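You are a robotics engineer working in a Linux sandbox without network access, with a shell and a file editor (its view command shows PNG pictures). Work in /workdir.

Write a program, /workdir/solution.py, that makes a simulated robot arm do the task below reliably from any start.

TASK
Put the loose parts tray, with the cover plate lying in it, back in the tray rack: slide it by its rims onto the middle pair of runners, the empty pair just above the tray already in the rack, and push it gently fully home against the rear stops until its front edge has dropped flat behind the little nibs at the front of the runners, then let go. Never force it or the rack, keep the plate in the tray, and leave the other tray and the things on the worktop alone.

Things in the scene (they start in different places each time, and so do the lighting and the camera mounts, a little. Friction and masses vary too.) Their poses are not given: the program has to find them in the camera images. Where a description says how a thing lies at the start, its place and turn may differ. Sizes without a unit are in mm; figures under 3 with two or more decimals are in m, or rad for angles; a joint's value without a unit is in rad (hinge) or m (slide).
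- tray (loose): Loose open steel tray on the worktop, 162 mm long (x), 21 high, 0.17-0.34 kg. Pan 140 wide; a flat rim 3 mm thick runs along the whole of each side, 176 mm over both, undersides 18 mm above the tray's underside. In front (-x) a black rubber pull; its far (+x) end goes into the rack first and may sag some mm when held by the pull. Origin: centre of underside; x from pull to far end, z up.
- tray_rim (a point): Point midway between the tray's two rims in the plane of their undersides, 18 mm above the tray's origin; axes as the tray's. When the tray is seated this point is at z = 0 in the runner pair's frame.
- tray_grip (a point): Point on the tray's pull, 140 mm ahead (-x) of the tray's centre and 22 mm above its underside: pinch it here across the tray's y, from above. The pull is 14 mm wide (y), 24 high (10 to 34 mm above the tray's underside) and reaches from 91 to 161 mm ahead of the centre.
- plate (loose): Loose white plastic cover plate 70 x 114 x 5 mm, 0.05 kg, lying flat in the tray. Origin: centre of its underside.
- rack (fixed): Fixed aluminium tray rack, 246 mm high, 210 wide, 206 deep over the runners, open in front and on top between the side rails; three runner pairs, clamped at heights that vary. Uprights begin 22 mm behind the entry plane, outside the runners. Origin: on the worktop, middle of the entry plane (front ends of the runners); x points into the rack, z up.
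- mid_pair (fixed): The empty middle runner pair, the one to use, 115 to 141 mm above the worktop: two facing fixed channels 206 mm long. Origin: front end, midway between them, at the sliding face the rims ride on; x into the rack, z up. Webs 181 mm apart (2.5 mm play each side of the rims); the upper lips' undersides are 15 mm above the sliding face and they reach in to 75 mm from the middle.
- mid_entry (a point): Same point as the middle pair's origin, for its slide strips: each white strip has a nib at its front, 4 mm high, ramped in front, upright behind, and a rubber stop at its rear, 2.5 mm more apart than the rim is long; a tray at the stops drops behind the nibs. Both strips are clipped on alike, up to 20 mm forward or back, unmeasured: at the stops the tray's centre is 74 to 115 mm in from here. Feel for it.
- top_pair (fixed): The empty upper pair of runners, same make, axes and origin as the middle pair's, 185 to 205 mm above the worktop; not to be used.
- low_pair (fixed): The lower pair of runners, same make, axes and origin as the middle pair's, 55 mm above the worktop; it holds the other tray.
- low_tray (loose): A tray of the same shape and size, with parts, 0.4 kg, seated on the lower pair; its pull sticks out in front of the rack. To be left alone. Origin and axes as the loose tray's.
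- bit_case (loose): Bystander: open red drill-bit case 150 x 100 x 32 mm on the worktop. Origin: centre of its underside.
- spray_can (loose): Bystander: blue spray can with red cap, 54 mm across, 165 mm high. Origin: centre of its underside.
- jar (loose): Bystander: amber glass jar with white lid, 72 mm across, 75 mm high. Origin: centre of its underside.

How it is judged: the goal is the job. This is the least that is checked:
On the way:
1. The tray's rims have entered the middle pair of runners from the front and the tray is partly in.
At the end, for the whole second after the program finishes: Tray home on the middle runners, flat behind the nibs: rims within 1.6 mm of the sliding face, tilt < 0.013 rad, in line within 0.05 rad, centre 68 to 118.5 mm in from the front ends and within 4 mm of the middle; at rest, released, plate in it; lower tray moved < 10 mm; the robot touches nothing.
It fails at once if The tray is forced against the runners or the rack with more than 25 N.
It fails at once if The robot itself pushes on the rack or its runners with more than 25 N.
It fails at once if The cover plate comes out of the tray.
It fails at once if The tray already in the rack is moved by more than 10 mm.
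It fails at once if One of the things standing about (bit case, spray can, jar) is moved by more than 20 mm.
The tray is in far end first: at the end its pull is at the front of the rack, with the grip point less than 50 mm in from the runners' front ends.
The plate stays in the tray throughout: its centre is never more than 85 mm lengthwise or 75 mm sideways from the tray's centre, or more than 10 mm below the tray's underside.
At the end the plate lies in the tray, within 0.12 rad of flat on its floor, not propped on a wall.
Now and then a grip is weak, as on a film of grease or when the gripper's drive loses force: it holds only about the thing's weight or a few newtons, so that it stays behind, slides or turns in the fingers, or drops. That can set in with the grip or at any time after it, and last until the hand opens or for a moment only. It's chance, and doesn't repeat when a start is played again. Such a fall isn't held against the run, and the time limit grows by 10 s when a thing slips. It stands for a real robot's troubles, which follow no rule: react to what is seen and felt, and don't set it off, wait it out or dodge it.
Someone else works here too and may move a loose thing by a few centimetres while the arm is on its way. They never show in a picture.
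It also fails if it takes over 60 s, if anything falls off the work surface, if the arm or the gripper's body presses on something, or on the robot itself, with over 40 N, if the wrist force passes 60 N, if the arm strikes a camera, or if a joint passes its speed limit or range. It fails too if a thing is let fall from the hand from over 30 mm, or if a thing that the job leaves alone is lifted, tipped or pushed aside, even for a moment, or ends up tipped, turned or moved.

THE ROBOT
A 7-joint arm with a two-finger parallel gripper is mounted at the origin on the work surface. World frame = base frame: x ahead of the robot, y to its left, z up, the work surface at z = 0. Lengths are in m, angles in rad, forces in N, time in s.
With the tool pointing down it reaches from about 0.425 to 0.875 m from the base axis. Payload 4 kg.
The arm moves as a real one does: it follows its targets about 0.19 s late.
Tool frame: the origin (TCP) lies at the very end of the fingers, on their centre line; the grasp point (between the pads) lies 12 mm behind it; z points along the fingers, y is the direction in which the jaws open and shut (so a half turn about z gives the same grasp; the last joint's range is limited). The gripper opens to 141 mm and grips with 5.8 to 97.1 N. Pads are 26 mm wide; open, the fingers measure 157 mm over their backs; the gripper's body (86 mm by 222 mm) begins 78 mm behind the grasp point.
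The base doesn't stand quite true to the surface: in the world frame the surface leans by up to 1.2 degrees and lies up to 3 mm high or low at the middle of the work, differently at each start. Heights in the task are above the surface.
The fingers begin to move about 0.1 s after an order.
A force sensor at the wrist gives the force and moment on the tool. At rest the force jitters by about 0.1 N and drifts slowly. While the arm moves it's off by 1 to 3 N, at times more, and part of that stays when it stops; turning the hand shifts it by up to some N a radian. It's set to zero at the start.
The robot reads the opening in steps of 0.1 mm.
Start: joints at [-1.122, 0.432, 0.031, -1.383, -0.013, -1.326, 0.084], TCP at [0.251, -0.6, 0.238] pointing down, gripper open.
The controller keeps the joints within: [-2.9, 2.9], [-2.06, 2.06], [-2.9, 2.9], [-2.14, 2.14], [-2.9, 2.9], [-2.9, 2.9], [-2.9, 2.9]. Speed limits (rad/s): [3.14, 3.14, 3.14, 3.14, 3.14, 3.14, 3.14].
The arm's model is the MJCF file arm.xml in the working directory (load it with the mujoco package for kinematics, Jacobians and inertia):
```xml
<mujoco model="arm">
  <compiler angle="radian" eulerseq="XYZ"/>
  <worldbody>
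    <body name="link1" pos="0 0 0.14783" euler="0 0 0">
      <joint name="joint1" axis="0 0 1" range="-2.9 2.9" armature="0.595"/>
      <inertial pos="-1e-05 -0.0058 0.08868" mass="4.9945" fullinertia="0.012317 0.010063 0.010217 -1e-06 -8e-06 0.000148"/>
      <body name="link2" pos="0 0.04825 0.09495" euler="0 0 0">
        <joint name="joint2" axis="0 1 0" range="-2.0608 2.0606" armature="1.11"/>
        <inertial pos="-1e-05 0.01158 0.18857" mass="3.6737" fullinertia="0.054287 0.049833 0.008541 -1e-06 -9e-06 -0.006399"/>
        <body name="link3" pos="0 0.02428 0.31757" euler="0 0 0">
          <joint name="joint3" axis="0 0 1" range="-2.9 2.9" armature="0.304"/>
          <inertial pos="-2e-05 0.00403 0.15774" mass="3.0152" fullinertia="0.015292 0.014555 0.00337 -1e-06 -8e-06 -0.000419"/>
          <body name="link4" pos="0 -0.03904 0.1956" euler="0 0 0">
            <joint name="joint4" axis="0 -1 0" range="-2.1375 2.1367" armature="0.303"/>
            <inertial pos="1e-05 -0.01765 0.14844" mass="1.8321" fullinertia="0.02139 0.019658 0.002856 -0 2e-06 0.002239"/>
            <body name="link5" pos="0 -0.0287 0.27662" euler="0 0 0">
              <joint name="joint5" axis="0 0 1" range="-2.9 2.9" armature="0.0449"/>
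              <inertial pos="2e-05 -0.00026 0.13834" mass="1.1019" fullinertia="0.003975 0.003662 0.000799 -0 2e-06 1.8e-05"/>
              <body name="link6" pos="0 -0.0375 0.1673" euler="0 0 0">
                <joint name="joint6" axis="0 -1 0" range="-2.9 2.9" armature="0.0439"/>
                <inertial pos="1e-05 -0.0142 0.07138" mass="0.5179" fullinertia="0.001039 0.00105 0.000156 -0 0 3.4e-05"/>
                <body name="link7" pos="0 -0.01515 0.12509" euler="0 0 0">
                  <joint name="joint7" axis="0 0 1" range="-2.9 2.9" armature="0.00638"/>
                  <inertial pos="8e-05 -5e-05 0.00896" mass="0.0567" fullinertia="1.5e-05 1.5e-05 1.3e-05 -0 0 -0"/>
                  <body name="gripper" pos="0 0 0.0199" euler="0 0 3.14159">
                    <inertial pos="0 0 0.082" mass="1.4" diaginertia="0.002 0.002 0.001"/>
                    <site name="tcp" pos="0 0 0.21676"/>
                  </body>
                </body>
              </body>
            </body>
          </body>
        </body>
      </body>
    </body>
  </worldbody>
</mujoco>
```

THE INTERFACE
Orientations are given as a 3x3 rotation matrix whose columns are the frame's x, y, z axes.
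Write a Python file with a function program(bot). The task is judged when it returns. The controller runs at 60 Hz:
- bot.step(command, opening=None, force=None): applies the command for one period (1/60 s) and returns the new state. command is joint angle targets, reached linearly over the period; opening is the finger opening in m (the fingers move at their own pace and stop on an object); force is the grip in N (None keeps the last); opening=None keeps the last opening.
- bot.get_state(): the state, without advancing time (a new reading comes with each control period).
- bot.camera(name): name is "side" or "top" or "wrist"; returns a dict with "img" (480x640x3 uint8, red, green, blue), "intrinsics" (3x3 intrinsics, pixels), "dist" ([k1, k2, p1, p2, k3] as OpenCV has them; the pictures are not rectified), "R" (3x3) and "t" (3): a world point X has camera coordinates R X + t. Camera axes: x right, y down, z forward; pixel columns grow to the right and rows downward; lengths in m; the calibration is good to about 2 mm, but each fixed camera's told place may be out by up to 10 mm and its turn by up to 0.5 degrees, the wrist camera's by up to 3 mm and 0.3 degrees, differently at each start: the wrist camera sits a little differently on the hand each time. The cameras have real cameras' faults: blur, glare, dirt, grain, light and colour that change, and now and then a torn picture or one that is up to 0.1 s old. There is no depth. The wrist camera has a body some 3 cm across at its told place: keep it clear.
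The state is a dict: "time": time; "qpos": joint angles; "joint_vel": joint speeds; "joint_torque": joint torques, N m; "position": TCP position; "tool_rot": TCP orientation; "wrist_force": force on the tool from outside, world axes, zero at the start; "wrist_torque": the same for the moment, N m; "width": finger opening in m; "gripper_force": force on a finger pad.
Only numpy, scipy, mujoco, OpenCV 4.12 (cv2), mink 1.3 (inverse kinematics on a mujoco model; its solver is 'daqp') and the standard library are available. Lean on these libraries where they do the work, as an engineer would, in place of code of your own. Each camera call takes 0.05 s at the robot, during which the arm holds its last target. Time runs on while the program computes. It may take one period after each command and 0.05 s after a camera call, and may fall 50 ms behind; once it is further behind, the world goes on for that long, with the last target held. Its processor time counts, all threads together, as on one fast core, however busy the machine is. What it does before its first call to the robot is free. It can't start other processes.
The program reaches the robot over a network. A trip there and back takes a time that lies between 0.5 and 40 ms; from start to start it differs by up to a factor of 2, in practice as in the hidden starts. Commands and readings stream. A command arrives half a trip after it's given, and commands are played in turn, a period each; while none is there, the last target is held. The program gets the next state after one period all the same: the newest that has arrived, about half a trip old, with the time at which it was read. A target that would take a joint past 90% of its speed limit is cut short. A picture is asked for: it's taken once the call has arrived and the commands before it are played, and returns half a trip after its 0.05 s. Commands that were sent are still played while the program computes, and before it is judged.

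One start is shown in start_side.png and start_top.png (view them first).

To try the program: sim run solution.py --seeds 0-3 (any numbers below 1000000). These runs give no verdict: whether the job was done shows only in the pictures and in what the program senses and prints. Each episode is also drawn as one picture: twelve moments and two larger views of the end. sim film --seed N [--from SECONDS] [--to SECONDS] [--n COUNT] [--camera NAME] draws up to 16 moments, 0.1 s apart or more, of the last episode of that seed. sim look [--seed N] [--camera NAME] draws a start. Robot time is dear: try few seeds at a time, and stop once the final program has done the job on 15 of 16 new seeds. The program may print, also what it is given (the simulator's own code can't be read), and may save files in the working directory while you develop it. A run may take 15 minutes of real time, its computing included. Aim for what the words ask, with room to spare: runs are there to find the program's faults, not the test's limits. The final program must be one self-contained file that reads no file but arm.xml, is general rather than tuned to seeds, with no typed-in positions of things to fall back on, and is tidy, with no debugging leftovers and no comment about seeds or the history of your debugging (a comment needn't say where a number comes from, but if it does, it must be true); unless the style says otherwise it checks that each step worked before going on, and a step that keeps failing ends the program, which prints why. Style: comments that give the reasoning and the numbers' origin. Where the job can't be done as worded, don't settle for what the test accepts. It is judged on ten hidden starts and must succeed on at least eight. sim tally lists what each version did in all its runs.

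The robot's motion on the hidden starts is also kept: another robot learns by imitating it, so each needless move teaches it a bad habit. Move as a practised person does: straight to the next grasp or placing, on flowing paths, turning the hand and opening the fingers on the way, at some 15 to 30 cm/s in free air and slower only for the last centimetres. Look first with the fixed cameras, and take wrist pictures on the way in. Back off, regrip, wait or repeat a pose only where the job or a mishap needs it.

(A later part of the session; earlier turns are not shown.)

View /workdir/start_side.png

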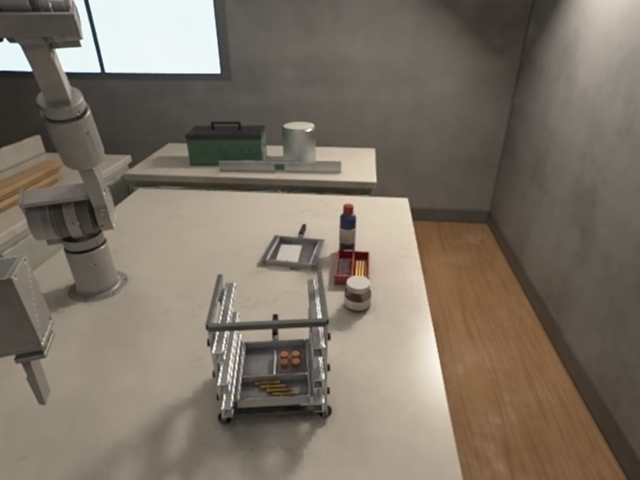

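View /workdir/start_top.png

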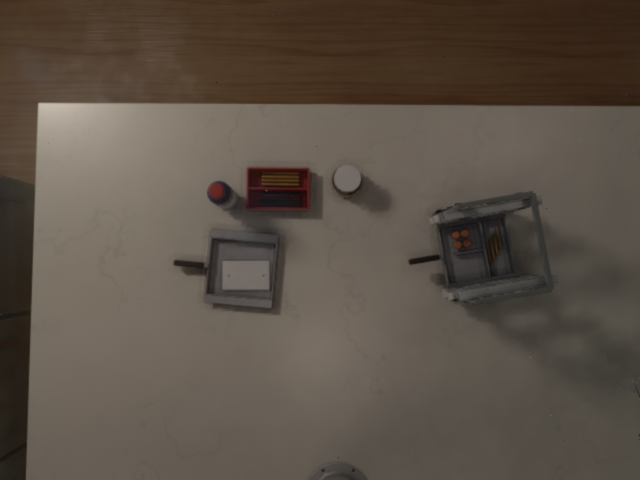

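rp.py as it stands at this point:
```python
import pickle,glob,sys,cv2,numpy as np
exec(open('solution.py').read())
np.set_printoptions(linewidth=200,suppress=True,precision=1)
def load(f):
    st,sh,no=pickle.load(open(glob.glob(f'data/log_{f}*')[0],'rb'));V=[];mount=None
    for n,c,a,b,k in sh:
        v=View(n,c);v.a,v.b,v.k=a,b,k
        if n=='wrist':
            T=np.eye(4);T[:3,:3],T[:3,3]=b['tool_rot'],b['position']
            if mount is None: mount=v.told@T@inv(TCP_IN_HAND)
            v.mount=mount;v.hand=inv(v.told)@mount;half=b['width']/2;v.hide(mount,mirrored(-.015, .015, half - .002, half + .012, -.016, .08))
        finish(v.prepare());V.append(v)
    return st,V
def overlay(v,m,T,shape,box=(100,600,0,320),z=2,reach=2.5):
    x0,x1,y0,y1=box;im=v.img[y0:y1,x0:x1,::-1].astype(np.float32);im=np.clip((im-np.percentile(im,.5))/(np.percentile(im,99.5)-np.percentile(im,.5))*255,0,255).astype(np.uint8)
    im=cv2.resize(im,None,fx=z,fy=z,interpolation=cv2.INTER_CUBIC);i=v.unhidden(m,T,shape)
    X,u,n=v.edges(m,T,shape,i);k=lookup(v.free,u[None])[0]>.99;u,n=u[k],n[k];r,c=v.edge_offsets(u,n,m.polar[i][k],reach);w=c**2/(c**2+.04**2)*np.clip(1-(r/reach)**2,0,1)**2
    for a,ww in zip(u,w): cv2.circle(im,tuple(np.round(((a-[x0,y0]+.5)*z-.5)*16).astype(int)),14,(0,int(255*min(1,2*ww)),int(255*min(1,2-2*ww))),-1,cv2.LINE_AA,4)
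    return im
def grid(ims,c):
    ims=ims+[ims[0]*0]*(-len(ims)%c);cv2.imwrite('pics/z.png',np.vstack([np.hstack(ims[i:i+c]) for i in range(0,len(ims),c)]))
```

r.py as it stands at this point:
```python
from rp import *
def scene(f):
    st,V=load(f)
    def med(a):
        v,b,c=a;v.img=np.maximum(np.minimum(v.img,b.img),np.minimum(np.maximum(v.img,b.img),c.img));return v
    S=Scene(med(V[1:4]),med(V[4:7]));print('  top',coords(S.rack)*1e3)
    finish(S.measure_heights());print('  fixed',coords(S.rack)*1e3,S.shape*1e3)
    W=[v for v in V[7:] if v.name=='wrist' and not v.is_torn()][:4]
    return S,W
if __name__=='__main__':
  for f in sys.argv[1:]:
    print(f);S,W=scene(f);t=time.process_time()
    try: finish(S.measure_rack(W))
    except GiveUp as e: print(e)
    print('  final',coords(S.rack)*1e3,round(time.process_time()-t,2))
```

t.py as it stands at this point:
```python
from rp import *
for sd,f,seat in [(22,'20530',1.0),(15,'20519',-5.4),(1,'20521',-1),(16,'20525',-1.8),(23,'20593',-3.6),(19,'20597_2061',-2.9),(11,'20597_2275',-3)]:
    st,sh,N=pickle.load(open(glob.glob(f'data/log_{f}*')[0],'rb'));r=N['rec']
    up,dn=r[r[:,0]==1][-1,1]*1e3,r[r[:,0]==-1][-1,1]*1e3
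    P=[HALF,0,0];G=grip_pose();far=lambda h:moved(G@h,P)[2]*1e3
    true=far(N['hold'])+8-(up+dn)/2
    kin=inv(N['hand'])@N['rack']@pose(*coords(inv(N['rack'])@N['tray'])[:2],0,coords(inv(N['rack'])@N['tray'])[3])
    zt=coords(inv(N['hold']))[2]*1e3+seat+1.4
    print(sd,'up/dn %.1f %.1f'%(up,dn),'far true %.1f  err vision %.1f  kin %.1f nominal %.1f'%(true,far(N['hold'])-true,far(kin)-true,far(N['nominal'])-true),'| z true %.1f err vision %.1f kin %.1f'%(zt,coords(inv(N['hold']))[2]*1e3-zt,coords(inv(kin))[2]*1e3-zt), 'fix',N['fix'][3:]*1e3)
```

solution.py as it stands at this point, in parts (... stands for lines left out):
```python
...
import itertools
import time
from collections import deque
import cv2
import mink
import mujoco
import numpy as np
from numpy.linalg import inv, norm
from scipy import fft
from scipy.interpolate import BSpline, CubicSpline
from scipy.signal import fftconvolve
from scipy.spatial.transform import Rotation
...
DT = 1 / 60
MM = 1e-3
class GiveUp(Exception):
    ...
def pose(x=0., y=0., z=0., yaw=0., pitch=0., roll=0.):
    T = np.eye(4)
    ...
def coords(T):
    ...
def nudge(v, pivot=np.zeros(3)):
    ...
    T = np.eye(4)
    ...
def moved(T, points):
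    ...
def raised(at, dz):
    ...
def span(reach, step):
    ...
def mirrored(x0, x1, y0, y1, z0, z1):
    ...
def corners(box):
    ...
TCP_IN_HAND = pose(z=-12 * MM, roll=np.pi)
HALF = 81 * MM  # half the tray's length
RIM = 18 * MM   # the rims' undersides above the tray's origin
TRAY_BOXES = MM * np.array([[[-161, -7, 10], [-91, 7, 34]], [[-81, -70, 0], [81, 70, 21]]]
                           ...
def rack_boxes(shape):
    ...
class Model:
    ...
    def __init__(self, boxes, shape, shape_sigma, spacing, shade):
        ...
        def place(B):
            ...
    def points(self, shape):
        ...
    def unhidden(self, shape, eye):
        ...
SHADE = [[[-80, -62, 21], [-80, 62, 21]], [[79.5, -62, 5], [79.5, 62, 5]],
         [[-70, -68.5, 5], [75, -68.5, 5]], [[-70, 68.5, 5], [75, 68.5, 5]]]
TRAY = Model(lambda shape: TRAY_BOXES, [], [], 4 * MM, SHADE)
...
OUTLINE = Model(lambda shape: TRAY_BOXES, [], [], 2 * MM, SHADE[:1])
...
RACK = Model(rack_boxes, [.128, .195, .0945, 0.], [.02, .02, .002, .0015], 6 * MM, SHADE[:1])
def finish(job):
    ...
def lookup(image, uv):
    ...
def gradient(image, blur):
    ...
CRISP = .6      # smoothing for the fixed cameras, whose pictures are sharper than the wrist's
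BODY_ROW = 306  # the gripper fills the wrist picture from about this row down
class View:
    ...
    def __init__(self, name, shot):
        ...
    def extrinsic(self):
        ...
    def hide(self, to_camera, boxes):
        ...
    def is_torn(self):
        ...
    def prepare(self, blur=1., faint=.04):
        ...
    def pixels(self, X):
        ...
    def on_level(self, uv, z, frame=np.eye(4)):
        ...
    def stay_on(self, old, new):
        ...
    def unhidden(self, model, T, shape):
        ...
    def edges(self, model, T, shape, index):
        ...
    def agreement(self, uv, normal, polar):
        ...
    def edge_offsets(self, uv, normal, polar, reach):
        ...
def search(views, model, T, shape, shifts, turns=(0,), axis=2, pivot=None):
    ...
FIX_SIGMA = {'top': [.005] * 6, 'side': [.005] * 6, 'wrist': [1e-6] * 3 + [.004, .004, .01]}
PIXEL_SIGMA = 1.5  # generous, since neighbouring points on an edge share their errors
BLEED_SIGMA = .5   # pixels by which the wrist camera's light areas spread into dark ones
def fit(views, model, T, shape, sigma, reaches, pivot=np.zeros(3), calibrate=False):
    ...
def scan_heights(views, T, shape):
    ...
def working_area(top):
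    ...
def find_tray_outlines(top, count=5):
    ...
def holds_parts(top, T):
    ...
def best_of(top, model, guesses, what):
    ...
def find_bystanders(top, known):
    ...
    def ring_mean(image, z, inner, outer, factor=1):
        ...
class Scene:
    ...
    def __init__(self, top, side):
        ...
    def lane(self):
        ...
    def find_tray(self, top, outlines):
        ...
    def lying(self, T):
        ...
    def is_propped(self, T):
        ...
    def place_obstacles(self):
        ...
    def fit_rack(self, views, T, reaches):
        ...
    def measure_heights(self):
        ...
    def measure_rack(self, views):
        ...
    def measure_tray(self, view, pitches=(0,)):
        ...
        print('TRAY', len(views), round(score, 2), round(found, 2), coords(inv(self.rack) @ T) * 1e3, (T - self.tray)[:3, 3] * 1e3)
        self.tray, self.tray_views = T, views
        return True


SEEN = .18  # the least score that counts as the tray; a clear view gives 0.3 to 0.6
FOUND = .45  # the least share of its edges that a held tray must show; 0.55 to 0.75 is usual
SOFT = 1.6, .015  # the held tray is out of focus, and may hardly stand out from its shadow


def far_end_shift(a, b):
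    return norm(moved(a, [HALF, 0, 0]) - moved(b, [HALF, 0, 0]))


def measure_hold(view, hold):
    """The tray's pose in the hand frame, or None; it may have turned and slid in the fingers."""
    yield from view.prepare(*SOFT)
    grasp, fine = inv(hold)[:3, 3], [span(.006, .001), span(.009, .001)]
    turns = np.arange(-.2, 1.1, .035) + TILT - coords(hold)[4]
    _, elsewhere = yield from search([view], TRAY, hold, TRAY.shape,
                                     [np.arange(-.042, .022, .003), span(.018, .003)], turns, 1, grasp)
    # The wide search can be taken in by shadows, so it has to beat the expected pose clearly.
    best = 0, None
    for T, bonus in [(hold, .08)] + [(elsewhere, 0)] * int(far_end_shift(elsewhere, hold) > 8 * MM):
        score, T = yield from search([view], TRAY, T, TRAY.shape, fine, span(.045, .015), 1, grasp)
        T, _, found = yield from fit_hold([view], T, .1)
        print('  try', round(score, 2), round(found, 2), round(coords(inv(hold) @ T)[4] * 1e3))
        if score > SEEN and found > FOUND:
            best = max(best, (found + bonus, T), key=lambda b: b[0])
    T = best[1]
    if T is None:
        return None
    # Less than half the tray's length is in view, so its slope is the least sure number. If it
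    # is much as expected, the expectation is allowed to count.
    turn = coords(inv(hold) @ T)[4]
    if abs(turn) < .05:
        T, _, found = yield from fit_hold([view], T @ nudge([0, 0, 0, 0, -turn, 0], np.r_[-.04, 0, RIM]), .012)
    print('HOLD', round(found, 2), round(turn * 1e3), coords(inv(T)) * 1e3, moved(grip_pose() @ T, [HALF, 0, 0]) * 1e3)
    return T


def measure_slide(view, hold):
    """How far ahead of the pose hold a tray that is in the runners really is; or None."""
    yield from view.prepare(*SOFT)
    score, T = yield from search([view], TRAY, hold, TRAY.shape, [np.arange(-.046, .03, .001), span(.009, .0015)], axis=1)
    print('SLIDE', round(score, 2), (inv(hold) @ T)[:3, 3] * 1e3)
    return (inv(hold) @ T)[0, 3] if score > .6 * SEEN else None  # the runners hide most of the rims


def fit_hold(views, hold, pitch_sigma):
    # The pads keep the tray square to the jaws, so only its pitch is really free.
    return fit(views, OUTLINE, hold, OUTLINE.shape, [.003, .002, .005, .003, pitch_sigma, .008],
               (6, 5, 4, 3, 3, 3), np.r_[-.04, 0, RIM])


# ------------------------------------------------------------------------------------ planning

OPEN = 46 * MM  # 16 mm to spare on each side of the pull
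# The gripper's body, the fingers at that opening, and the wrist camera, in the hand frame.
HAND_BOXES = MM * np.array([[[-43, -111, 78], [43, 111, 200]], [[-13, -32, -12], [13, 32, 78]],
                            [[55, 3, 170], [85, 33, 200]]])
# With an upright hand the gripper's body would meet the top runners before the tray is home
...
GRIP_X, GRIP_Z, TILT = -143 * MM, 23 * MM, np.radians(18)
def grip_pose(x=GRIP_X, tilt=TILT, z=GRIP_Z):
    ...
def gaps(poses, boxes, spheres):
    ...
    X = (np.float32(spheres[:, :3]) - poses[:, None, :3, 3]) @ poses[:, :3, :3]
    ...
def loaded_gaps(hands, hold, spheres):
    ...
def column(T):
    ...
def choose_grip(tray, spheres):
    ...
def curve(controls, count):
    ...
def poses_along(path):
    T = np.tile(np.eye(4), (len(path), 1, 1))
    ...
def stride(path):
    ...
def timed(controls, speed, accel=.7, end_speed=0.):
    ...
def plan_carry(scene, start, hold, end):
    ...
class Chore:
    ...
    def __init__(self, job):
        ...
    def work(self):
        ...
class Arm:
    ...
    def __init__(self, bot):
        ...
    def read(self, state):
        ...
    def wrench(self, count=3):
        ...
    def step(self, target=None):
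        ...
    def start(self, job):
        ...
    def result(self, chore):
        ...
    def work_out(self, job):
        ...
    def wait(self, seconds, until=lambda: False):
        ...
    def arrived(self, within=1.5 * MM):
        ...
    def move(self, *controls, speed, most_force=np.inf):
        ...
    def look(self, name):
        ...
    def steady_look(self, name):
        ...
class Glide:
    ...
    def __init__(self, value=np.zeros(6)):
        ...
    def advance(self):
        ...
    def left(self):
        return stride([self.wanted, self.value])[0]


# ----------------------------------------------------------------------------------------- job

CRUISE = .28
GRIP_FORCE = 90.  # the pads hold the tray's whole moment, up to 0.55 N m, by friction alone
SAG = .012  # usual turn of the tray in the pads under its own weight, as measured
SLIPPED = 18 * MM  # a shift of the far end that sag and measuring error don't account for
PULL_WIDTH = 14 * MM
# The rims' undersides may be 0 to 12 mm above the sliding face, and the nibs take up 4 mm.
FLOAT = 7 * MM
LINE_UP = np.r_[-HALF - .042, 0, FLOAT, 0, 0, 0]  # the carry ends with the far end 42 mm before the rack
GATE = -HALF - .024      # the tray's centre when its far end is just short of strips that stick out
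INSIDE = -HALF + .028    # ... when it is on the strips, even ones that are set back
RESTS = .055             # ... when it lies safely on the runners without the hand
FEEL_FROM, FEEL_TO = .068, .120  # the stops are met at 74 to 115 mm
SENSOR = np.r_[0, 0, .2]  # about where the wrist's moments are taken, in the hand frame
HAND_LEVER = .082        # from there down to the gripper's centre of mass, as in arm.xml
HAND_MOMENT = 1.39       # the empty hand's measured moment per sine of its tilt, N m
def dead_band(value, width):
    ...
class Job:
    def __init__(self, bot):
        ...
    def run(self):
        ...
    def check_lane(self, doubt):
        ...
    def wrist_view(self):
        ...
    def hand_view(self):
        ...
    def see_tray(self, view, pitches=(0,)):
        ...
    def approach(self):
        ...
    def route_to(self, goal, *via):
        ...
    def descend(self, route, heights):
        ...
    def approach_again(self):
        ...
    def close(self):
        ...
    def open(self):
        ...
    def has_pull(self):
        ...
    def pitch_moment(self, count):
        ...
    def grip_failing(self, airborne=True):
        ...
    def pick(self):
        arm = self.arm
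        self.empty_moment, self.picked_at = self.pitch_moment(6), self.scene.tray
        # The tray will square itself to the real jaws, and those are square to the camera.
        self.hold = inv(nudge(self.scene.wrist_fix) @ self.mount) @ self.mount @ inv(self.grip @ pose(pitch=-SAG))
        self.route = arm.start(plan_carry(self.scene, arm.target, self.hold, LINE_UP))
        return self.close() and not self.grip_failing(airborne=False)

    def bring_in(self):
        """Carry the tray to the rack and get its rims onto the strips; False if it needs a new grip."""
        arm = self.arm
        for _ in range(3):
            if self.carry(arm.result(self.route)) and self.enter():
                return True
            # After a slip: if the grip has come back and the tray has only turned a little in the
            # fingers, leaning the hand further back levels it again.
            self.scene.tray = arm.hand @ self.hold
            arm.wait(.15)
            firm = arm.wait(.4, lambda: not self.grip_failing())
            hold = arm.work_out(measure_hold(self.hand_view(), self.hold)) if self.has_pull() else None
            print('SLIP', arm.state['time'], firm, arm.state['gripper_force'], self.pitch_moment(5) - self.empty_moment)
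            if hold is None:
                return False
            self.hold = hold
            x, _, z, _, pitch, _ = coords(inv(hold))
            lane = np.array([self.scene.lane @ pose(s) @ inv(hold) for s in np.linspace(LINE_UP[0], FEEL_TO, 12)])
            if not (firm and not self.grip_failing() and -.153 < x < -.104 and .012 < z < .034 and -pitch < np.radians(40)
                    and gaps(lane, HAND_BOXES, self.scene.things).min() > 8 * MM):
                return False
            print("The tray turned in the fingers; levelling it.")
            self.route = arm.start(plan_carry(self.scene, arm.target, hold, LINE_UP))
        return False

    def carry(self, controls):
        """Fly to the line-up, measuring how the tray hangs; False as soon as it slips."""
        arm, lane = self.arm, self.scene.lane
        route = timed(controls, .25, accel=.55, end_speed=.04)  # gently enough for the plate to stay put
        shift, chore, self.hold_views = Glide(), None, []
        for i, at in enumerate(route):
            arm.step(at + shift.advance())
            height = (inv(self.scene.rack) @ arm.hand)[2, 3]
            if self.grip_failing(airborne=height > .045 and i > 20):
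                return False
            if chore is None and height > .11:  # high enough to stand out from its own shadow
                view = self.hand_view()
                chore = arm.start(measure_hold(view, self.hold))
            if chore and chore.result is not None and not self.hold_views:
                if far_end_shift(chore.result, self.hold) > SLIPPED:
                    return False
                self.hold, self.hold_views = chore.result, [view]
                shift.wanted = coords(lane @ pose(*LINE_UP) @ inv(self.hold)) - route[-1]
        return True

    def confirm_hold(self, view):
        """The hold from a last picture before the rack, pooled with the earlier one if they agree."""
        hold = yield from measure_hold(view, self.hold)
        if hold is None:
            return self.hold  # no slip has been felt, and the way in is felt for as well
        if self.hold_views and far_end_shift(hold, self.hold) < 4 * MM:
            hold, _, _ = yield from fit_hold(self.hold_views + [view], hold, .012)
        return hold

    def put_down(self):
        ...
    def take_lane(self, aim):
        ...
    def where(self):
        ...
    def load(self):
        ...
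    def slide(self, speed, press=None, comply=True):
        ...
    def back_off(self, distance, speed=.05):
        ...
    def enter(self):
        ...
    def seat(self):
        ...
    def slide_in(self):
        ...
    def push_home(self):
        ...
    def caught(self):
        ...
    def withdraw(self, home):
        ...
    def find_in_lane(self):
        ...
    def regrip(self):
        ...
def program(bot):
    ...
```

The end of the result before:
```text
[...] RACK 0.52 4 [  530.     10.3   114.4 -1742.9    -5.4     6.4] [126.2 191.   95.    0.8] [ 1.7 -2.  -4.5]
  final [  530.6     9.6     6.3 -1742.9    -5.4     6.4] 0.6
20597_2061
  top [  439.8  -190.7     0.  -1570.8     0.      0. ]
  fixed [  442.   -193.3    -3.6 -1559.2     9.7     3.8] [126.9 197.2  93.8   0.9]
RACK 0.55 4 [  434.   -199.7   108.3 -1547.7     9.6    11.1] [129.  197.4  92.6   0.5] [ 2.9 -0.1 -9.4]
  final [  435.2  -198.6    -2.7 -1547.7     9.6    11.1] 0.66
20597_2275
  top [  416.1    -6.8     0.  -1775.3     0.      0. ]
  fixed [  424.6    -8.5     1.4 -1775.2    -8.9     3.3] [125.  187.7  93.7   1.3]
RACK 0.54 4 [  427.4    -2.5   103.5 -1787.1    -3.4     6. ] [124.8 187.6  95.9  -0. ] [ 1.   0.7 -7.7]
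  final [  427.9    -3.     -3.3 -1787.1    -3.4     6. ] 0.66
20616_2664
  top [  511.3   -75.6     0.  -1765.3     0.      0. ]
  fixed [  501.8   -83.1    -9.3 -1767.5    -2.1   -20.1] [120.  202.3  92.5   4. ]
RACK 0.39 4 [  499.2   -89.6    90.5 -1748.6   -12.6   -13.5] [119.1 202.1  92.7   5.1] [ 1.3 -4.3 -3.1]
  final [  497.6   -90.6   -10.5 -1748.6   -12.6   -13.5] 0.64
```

```bash
cd /workdir && cat > e7.py <<'EOF'
exec(open('ed.py').read())
between("    T = best[1]\n    if T is None:","def measure_slide(",'''    T = best[1]
    if T is not None: print('FREE', coords(inv(T)) * 1e3, round(far_end_shift(T, hold) * 1e3, 1))
    if T is None or far_end_shift(T, hold) > UNMOVED:
        return T
    return (yield from refine_hold([view], T, hold))


def refine_hold(views, seen, expected):
    """The camera is a poor judge of height and slope, so an unmoved tray's are mostly as expected."""
    start = np.where([1, 1, 0, 1, 0, 0], coords(inv(seen)), coords(inv(expected)))
    hold, _, found = yield from fit(views, OUTLINE, inv(pose(*start)), OUTLINE.shape,
                                [.003, .002, .0007, .0015, .003, .008], (6, 5, 4, 3, 3, 3), np.r_[-.04, 0, RIM])
    print('HOLD', round(found, 2), coords(inv(hold)) * 1e3, moved(grip_pose() @ hold, [HALF, 0, 0]) * 1e3)
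    return hold


''')
between("def fit_hold(","# ------------------------------------------------------------------------------------ planning","")
rep("        T, _, found = yield from fit_hold([view], T, .1)\n","""        # The pads keep the tray square to the jaws, so only its pitch is really free.
        T, _, found = yield from fit([view], OUTLINE, T, OUTLINE.shape, [.003, .002, .005, .003, .1, .008],
                                     (6, 5, 4, 3, 3, 3), np.r_[-.04, 0, RIM])
""")
rep("SOFT = 1.6,","UNMOVED = 11 * MM  # the error with which one picture may place the held tray's far end\nSOFT = 1.6,")
rep('''        # The tray will square itself to the real jaws, and those are square to the camera.
        self.hold = inv(nudge(self.scene.wrist_fix) @ self.mount) @ self.mount @ inv(self.grip @ pose(pitch=-SAG))
''','''        # The worktop gives the tray's height and slope. Sideways it will square itself to the real
        # jaws, and those are square to the camera.
        lying = self.scene.tray if self.scene.is_propped(self.scene.tray) else self.scene.lying(self.scene.tray)
        jaws = self.grip @ inv(self.mount) @ nudge(self.scene.wrist_fix) @ self.mount
        grip = np.where([1, 1, 0, 1, 0, 0], coords(jaws), coords(inv(lying) @ pose(*arm.target)))
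        self.hold = self.expected = inv(pose(*grip) @ pose(pitch=-SAG))
''')
rep("SAG = .012 ","SAG = .006 ")
rep("            self.hold = hold\n            x, _, z","            self.hold = self.expected = hold\n            x, _, z")
rep("chore = arm.start(measure_hold(view, self.hold))","chore = arm.start(measure_hold(view, self.expected))")
rep("hold = yield from measure_hold(view, self.hold)","hold = yield from measure_hold(view, self.expected)")
rep('''        if self.hold_views and far_end_shift(hold, self.hold) < 4 * MM:
            hold, _, _ = yield from fit_hold(self.hold_views + [view], hold, .012)
''','''        if self.hold_views and max(far_end_shift(h, self.expected) for h in (hold, self.hold)) < UNMOVED:
            hold = yield from refine_hold(self.hold_views + [view], hold, self.expected)
''')
save()
EOF
python e7.py; cat > t.py <<'EOF'
from rp import *
for sd,f,true,zt in [(22,'20530',-3.8,26.3),(15,'20519',3.7,18.9),(1,'20521',-2.3,26),(16,'20525',-2.8,26.6),(23,'20593',-3.8,28.2),(19,'20597_2061',.2,22.7),(11,'20597_2275',2.5,22.4)]:
    st,V=load(f);N=pickle.load(open(glob.glob(f'data/log_{f}*')[0],'rb'))[2]
    S=Scene.__new__(Scene);S.rack=N['rack'];W=[v for v in V[7:] if v.name=='wrist' and v.b['width']<.02 and (inv(N['lane'])@v.hand)[0,3]<-.2];m=W[0].mount
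    jaws=N['grip']@inv(m)@nudge(N['fix'])@m
    g=np.where([1,1,0,1,0,0],coords(jaws),coords(inv(S.lying(N['tray']))@N['hand']));E=inv(pose(*g)@pose(pitch=-SAG))
    print('---',sd,'true far',true,'z',zt,'expected',coords(inv(E))*1e3,moved(grip_pose()@E,[HALF,0,0])*1e3);ok=[]
    for v in W:
        v.fix=N['fix'];v.told=m;h=finish(measure_hold(v,E))
        if h is not None: ok.append(v);hh=h
    finish(refine_hold(ok,hh,E))
EOF
OPENBLAS_NUM_THREADS=1 python t.py | grep -v '  try'
cat > t2.py <<'EOF'
from r import *
for f in ['20616','20204','20396','20391','20525','20232']:
    print(f)
    for dz in (-10,-5,0,5,10):
        import io,contextlib
        with contextlib.redirect_stdout(io.StringIO()): S,W=scene(f)
        T=S.rack.copy();T[2,3]=dz*MM
        for v in (S.top,S.side): v.stay_on(S.rack,T)
        S.rack=T;print(dz,end=' ')
        try: finish(S.measure_rack(W))
        except GiveUp as e: print(e)
EOF
OPENBLAS_NUM_THREADS=1 python t2.py
```

```text
--- 22 true far -3.8 z 26.3 expected [-141.4   -1.    24.5   12.9 -321.3   -3. ] [79.2 -1.6 -3.1]
FREE [-142.2   -0.8   23.4    3.5 -353.3    6.6] 6.1
HOLD 0.58 [-141.9   -0.4   26.     6.5 -325.7   -1.4] [79.6 -0.9 -5.6]
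FREE [-141.8   -0.6   24.7    3.8 -338.6    5.1] 4.1
HOLD 0.59 [-141.4   -0.4   25.9    5.3 -323.3   -1.4] [79.2 -0.7 -5. ]
HOLD 0.6 [-141.6   -0.5   25.9    6.4 -326.6    0. ] [79.3 -1.  -5.7]
--- 15 true far 3.7 z 18.9 expected [-143.1    0.2   19.4    8.  -319.4    1.1] [81.  -2.1  2.4]
FREE [-142.2   -1.2   15.5    7.8 -371.1    0.2] 8.0
HOLD 0.49 [-142.1   -2.2   21.9    8.  -322.7    1.4] [79.9  0.3 -0.8]
FREE [-141.8   -2.5   23.7   14.8 -308.1    2.8] 2.3
HOLD 0.61 [-141.6   -2.7   22.1   16.  -317.4    1.5] [79.6 -1.   0.2]
HOLD 0.54 [-141.7   -2.6   22.3   13.9 -316.8    1.6] [79.6 -0.6  0.1]
--- 1 true far -2.3 z 26 expected [-142.8   -0.1   22.9   14.2 -321.1   -0.4] [80.6 -3.1 -1.4]
FREE [-140.7   -2.5   21.5   14.  -348.2    1.5] 5.9
HOLD 0.52 [-140.3   -2.6   24.5   17.8 -320.7   -1. ] [78.1 -1.2 -2.9]
HOLD 0.52 [-140.2   -2.6   24.5   18.2 -320.2   -1. ] [78.1 -1.3 -2.8]
--- 16 true far -2.8 z 26.6 expected [-142.8   -0.6   24.4   12.3 -321.1   -3.4] [80.6 -1.8 -3. ]
FREE [-141.2   -1.    26.9   11.5 -312.4   -2.9] 1.5
HOLD 0.68 [-141.1   -1.1   26.    11.9 -319.2   -3.4] [79.  -1.3 -4.1]
FREE [-141.1   -1.1   27.6   12.  -309.    -3.4] 1.5
HOLD 0.69 [-141.1   -1.1   26.4   12.5 -318.3   -3.7] [78.9 -1.3 -4.3]
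HOLD 0.68 [-141.1   -1.1   26.3   12.1 -317.9   -4. ] [79.  -1.2 -4.1]
--- 23 true far -3.8 z 28.2 expected [-142.6    0.3   25.5    4.2 -320.6   -1.8] [80.4 -1.  -3.9]
FREE [-142.2    0.7   30.8    4.7 -297.1   -1.1] 0.7
HOLD 0.73 [-142.2    0.6   28.7    5.3 -314.4   -1.6] [80.2 -1.6 -5.7]
FREE [-142.2    0.8   30.1    1.8 -305.6   -0. ] 1.2
HOLD 0.76 [-142.     0.8   28.4    2.3 -316.9   -1.6] [79.9 -1.2 -6. ]
HOLD 0.74 [-142.1    0.7   28.9    3.8 -312.6   -1.7] [80.1 -1.4 -5.6]
--- 19 true far 0.2 z 22.7 expected [-142.3   -0.2   22.8    9.6 -319.9   -0.9] [80.1 -1.8 -1.1]
FREE [-140.8   -1.7   24.6   12.4 -315.9    0.6] 1.7
HOLD 0.75 [-140.7   -1.7   24.    12.8 -318.6   -0.6] [78.6 -1.1 -2. ]
FREE [-141.1   -1.9   23.7   15.6 -325.    -0.1] 2.4
HOLD 0.67 [-140.9   -1.8   24.    15.8 -320.    -1.1] [78.7 -1.6 -2.3]
HOLD 0.71 [-140.7   -1.7   24.    14.  -319.1   -1. ] [78.6 -1.3 -2.1]
--- 11 true far 2.5 z 22.4 expected [-142.7   -0.3   20.6    8.1 -319.2   -0.7] [80.5 -1.4  1.3]
FREE [-139.4    0.8   24.8    5.1 -295.9    0.1] 3.0
HOLD 0.73 [-139.2    0.8   22.6    5.5 -313.8   -1. ] [77.2 -1.9  0.5]
FREE [-139.4    0.8   24.1    4.4 -302.2    0.8] 2.9
HOLD 0.78 [-139.2    0.8   22.4    4.8 -314.3   -0.5] [77.2 -1.8  0.6]
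HOLD 0.76 [-139.2    0.8   22.7    5.1 -311.1   -0.9] [77.2 -1.9  0.9]
20616
-10 RACK 0.39 4 [  499.1   -90.2    90.7 -1749.2   -10.7   -13.5] [119.  202.3  92.8   5.1] [-0.1 -4.  -3.9]
-5 RACK 0.43 4 [  504.9   -85.4    98.9 -1750.1    -4.7   -11.2] [119.  200.4  92.6   3.3] [10.2  2.6 -4.3]
0 RACK 0.45 4 [  507.7   -81.7   107.8 -1754.9    -0.6    -3.9] [121.1 200.6  94.1   0.2] [10.1  0.7 -7.1]
5 RACK 0.51 4 [  507.7   -82.2   110.6 -1756.7   -10.4   -16. ] [119.8 201.8  92.8   0.7] [ 1.8  1.4 -9.2]
10 RACK 0.51 4 [  507.9   -82.3   110.5 -1756.7   -10.6   -15.6] [119.8 201.8  92.6   0.8] [ 1.9  1.8 -9.2]
20204
-10 RACK 0.43 4 [  641.2   -73.3    99.4 -1605.8    -8.    -10.7] [123.1 207.6  94.1   1.2] [ 4.6 -0.8 -4.8]
-5 RACK 0.44 4 [  641.7   -73.3   100.5 -1608.1    -6.4   -10.7] [121.5 206.8  94.3   0.8] [ 2.  -0.9 -3.8]
0 RACK 0.52 4 [  643.1   -74.1   104.  -1611.7     2.3   -10.4] [116.1 201.2  94.1   0.4] [-2.   2.3 -8.5]
5 RACK 0.52 4 [  643.    -73.9   103.9 -1611.8     2.6   -10.5] [116.1 201.2  94.    0.4] [-1.7  2.1 -8.6]
10 RACK 0.49 3 [  638.1   -67.7   107.3 -1610.7    14.4    -5.7] [115.  203.6  95.4   0.6] [ 6.6 -7.6 -7.1]
20396
-10 RACK 0.53 4 [  646.1   -81.3   119.5 -1777.1    19.9    -0.7] [138.3 184.6  95.4  -0.3] [-0.8 -1.9 -7.9]
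-5 RACK 0.53 4 [  646.    -81.3   119.5 -1777.1    19.8    -0.7] [138.2 184.6  95.4  -0.3] [-0.9 -2.  -8. ]
0 RACK 0.53 4 [  646.    -81.3   119.5 -1777.1    19.8    -0.7] [138.2 184.6  95.4  -0.3] [-0.9 -2.  -8. ]
5 RACK 0.52 4 [  646.    -81.8   119.5 -1777.4    18.1    -0.5] [138.1 184.5  93.3  -0.5] [-2.5 -1.8 -8.5]
10 RACK 0.45 4 [  644.2   -75.5   102.6 -1777.1    21.      5.9] [117.  186.2  95.3  -0.2] [ 5.7 -6.4 -4.2]
20391
-10 RACK 0.48 4 [  635.9   -47.6   108.3 -1467.3    -8.5    -3.2] [131.7 187.8  93.7   0.3] [-8.  -3.1  2.1]
-5 RACK 0.56 4 [  639.5   -44.1   111.9 -1473.9    -3.3    -5.2] [130.4 188.8  96.    0. ] [  7.2   3.7 -11.7]
0 RACK 0.56 4 [  639.5   -44.1   111.9 -1473.9    -3.3    -5.2] [130.4 188.8  96.    0. ] [  7.2   3.7 -11.7]
5 RACK 0.56 4 [  639.5   -44.1   111.9 -1473.9    -3.3    -5.2] [130.4 188.8  96.    0. ] [  7.2   3.7 -11.7]
10 RACK 0.56 4 [  639.5   -44.1   111.9 -1473.9    -3.3    -5.2] [130.4 188.8  96.    0. ] [  7.2   3.7 -11.7]
20525
-10 RACK 0.46 3 [  447.1   -15.3    96.1 -1625.5    -7.3    -1. ] [121.2 209.2  94.8  -2.2] [-2.7  1.5 -8.8]
-5 RACK 0.5 4 [  448.4   -12.9   105.  -1626.1    -6.5    -4.5] [120.4 202.9  93.2  -0.1] [ 1.8  9.6 -8.6]
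0 RACK 0.57 4 [  444.3   -10.5   109.  -1629.9    -5.8    -0.6] [120.1 203.8  94.3  -0. ] [  0.1   1.4 -11.7]
5 RACK 0.57 4 [  444.3   -10.5   109.  -1629.9    -5.9    -0.6] [120.1 203.8  94.3  -0. ] [  0.1   1.5 -11.6]
10 RACK 0.57 4 [  444.3   -10.5   109.  -1629.9    -5.9    -0.6] [120.1 203.8  94.3  -0. ] [  0.1   1.5 -11.6]
20232
-10 RACK 0.55 3 [  422.1  -217.4   105.7 -1762.9    14.8    11.2] [123.2 204.9  94.8   0.3] [ 2.3 -2.8 -9.3]
-5 RACK 0.47 4 [  423.5  -220.3   104.5 -1758.5     7.1    -2.3] [126.8 200.1  94.    0.9] [ 1.4  1.6 -8.5]
0 RACK 0.47 4 [  423.4  -220.6   104.6 -1758.9     6.9    -2.1] [126.9 200.2  93.8   0.8] [ 1.6  1.4 -8.4]
5 RACK 0.56 4 [  421.9  -215.9   105.5 -1764.5    11.5    12.2] [122.7 204.   95.    0.3] [  3.8  -4.  -11.4]
10 RACK 0.56 4 [  421.9  -215.8   105.4 -1764.5    11.5    12.2] [122.7 204.   95.1   0.3] [  4.   -4.  -11.4]
```

```bash
cd /workdir && python - <<'EOF'
exec(open('ed.py').read())
rep("[.003, .002, .0007, .0015, .003, .008]","[.003, .002, .0002, .001, .001, .008]")
save()
EOF
nproc; cat > bench0.py <<'EOF'
from r import *
import copy,io,contextlib
from multiprocessing import Pool
F='19933 19907 19910 19903 20211 20207 20204 20232 20393 20397 20519 20530 20525 20593 20597_2061 20597_2275 20616'.split()
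def job(f):
    with contextlib.redirect_stdout(io.StringIO()): S0,W0=scene(f)
    best=(0,)
    for dz in (-5,0,5,10):
        S,W=copy.deepcopy((S0,W0));T=S.rack.copy();T[2,3]=dz*MM
        for v in (S.top,S.side): v.stay_on(S.rack,T)
        S.rack=T;o=io.StringIO()
        with contextlib.redirect_stdout(o): finish(S.measure_rack(W));fo=finish(S.fit_rack(W+[S.top,S.side],S.rack,(2,2)))
        if fo>best[0]: best=(fo,S.rack,S.shape)
    d=lambda v:dict(name=v.name,img=v.img,K=v.K,dist=v.dist,told=v.told,fix=v.fix,free=v.free)
    return f,dict(top=d(S0.top),side=d(S0.side),W=[d(v) for v in W0],rack=S0.rack,shape=S0.shape,tray=S0.tray,by=S0.bystanders,best=best)
B=dict(Pool(4).map(job,F));pickle.dump(B,open('data/bench.pkl','wb'))
for f,b in B.items(): print(f,round(b['best'][0],3),coords(b['best'][1])*1e3,b['best'][2]*1e3)
EOF
OPENBLAS_NUM_THREADS=1 python bench0.py
cat > bench.py <<'EOF'
from rp import *
import io,contextlib,copy
from multiprocessing import Pool
B=pickle.load(open('data/bench.pkl','rb'))
def mk(d):
    v=View.__new__(View);v.__dict__.update(copy.deepcopy(d));return v
def job(a):
    f,k=a;b=B[f];S=Scene.__new__(Scene);S.top,S.side=mk(b['top']),mk(b['side']);S.rack,S.shape,S.tray,S.bystanders=b['rack'],b['shape'].copy(),b['tray'],b['by'];W=[mk(d) for d in b['W']]
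    for v in (S.top,S.side): finish(v.prepare(CRISP))
    if k:
        g=np.random.default_rng(k+int(f[:5]));T=S.rack@nudge(g.normal(size=6)*[.003,.003,.004,.008,.008,.012],np.r_[.1,0,.1])
        for v in (S.top,S.side): v.stay_on(S.rack,T)
        S.rack=T
        if k%2==0: S.shape[:2]=g.uniform(.115,.141),g.uniform(.185,.205)
    t=time.process_time();o=io.StringIO()
    try:
        with contextlib.redirect_stdout(o): finish(S.measure_rack(W))
    except GiveUp: pass
    t=time.process_time()-t;e=coords(inv(b['best'][1]@pose(z=b['best'][2][0]-RIM))@S.lane)*1e3
    return f,k,e,t,o.getvalue(),b['best'][0]
if __name__=='__main__':
    R=Pool(4).map(job,[(f,k) for f in B for k in range(7)]);bad=0
    for f,k,e,t,o,fb in R:
        if abs(e[1])>1.3 or abs(e[2])>2 or abs(e[0])>4: bad+=1;print(f,k,e,round(fb,2),o[-200:].split('[')[0].replace('\n',' '))
    print('bad',bad,'of',len(R),'cpu',np.mean([r[3] for r in R]))
EOF
OPENBLAS_NUM_THREADS=1 python bench.py
```

```text
4
19933 0.555 [  450.1   -61.6     3.4 -1794.6    12.9    -4.9] [136.9 199.7  96.2   0.1]
19907 0.518 [  568.5  -168.9     3.4 -1547.3     3.1   -16.5] [135.8 201.7  93.4  -0.4]
19910 0.545 [  426.7  -249.9    -4.8 -1756.1    19.2     2.5] [129.6 192.9  96.4   0.2]
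19903 0.562 [  604.9  -123.7    -0.8 -1363.8     4.4    19.1] [122.9 192.8  95.8  -0.2]
20211 0.488 [  686.9   -32.2     2.7 -1758.6    -4.     -8.3] [139.2 204.5  95.9  -0.4]
20207 0.545 [  499.7  -213.9    -3.3 -1662.8    21.2    -3.5] [132.  202.3  94.8  -0.2]
20204 0.525 [  641.9   -73.4     5.7 -1612.      2.8   -10.7] [115.7 201.3  93.9   0.4]
20232 0.563 [  423.3  -214.9     0.7 -1764.6    11.2    12.2] [122.7 203.9  95.2   0.3]
20393 0.545 [  590.5  -118.6     3.9 -1414.9    -0.4   -16.9] [128.  204.4  95.6   0.1]
20397 0.537 [  587.9   -24.4     5.5 -1712.8    -6.1     4.8] [114.8 192.9  94.8   1. ]
20519 0.524 [  646.4   -79.1    -0.7 -1777.3    19.1    -0.6] [138.3 184.5  95.3  -0.3]
20530 0.564 [  638.8   -44.6    -0.5 -1474.     -3.     -5.4] [130.6 188.8  96.    0. ]
20525 0.564 [  444.3   -11.1     6.9 -1629.9    -6.     -0.3] [120.  203.7  94.3  -0. ]
20593 0.525 [  530.6     9.7     6.2 -1742.9    -5.9     6.4] [126.1 191.   95.1   0.8]
20597_2061 0.552 [  435.   -198.5    -2.7 -1547.6     9.2    10.8] [129.  197.4  92.1   0.5]
20597_2275 0.544 [  427.9    -3.     -3.3 -1787.2    -3.4     6. ] [124.8 187.6  95.9   0. ]
20616 0.515 [  506.8   -83.3     8.7 -1756.5   -10.8   -14.1] [119.8 201.8  92.5   0.7]
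19933 2 [ 1.9  1.6  2.6 -2.3  3.9 -1.6] 0.55 RACK 0.5 4 
19907 1 [ -0.5  -2.7 -12.9   1.3   4.9   9.8] 0.52 RACK 0.41 4 
19907 3 [  1.6  -2.8 -13.7   1.    9.    8.5] 0.52 RACK 0.42 4 
19907 5 [ 2.3  3.9 -4.2 -1.8 -3.8 -3. ] 0.52 RACK 0.47 4 
19910 3 [ 1.9 -8.7 12.  -0.8 14.2  4. ] 0.54 RACK 0.44 4 
20211 1 [  2.9   3.2  -4.4  -9.6 -14.1  -1.8] 0.49 RACK 0.43 4 
20211 3 [ 2.6 -0.4 -9.4  2.3 -0.9 12.6] 0.49 RACK 0.4 4 
20211 5 [  3.3   4.8  -6.2  -6.4 -11.4  -2.5] 0.49 RACK 0.43 4 
20232 1 [  4.6   2.5  -0.8   5.7  -4.4 -14.5] 0.56 RACK 0.47 4 
20232 2 [-2.4  2.7 -2.   8.2  3.1 -3.5] 0.56 RACK 0.5 3 
20232 3 [  4.8   2.6  -1.1   6.3  -5.2 -15.1] 0.56 RACK 0.47 4 
20232 5 [  4.6   2.5  -0.8   5.6  -4.4 -14.5] 0.56 RACK 0.47 4 
20393 2 [ 2.1  3.5 -2.3  3.5  0.1 -3.8] 0.55 RACK 0.51 3 
20393 4 [  7.4   6.1 -10.5  10.2   4.8  -4.7] 0.55 RACK 0.45 4 
20393 6 [  7.3   6.7 -11.5   8.2  -3.   -4.8] 0.55 RACK 0.45 4 
20397 2 [ 2.5  5.2 -6.3  7.6  1.2 -5.6] 0.54 RACK 0.46 4 
20397 3 [ 0.4  2.4 -2.6  6.3  6.2 -4.6] 0.54 RACK 0.49 4 
20519 2 [ -0.8  -1.8 -11.4  -0.4  -1.6  11.2] 0.52 RACK 0.43 4 
20519 5 [  8.5  10.4 -32.   -3.1  -7.8  -0.4] 0.52 RACK 0.44 4 
20519 6 [  0.3   0.4 -16.1   0.8  -0.4   0.8] 0.52 RACK 0.51 4 
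20530 2 [-4.9 -4.9 -2.5 -3.  -4.1  7.9] 0.56 RACK 0.46 4 
20593 5 [  9.3   8.6 -16.6   0.1 -13.6 -11.1] 0.53 RACK 0.4 4 
20597_2061 1 [-3.3  4.9 -9.5  5.1  1.2 -3.4] 0.55 RACK 0.51 2 
20597_2061 2 [-7.4 -0.2  0.6 -0.7  4.8 -0.5] 0.55 RACK 0.52 3 
20597_2275 6 [-5.4 -6.6  9.8 -1.5  2.7  7.1] 0.54 RACK 0.44 4 
20616 0 [  8.5  -7.4 -20.2   7.9  -2.    0.8] 0.51 RACK 0.39 4 
20616 1 [  3.9  -3.8 -11.9   7.7   4.5   0.9] 0.51 RACK 0.45 3 
20616 2 [  4.1  -3.1 -11.9   6.9   4.    1.9] 0.51 RACK 0.46 3 
20616 3 [  8.1  -7.3 -20.4   9.   -2.9   2.4] 0.51 RACK 0.39 4 
20616 4 [  4.8  -4.  -12.5   9.1   1.    0.6] 0.51 RACK 0.42 4 
20616 5 [  5.6  -4.1 -12.9   8.4  -0.2  -0.7] 0.51 RACK 0.44 3 
20616 6 [ 19.1  -9.7 -26.    9.1  -0.9   4.2] 0.51 RACK 0.37 4 
bad 32 of 119 cpu 0.6501159558487396
```

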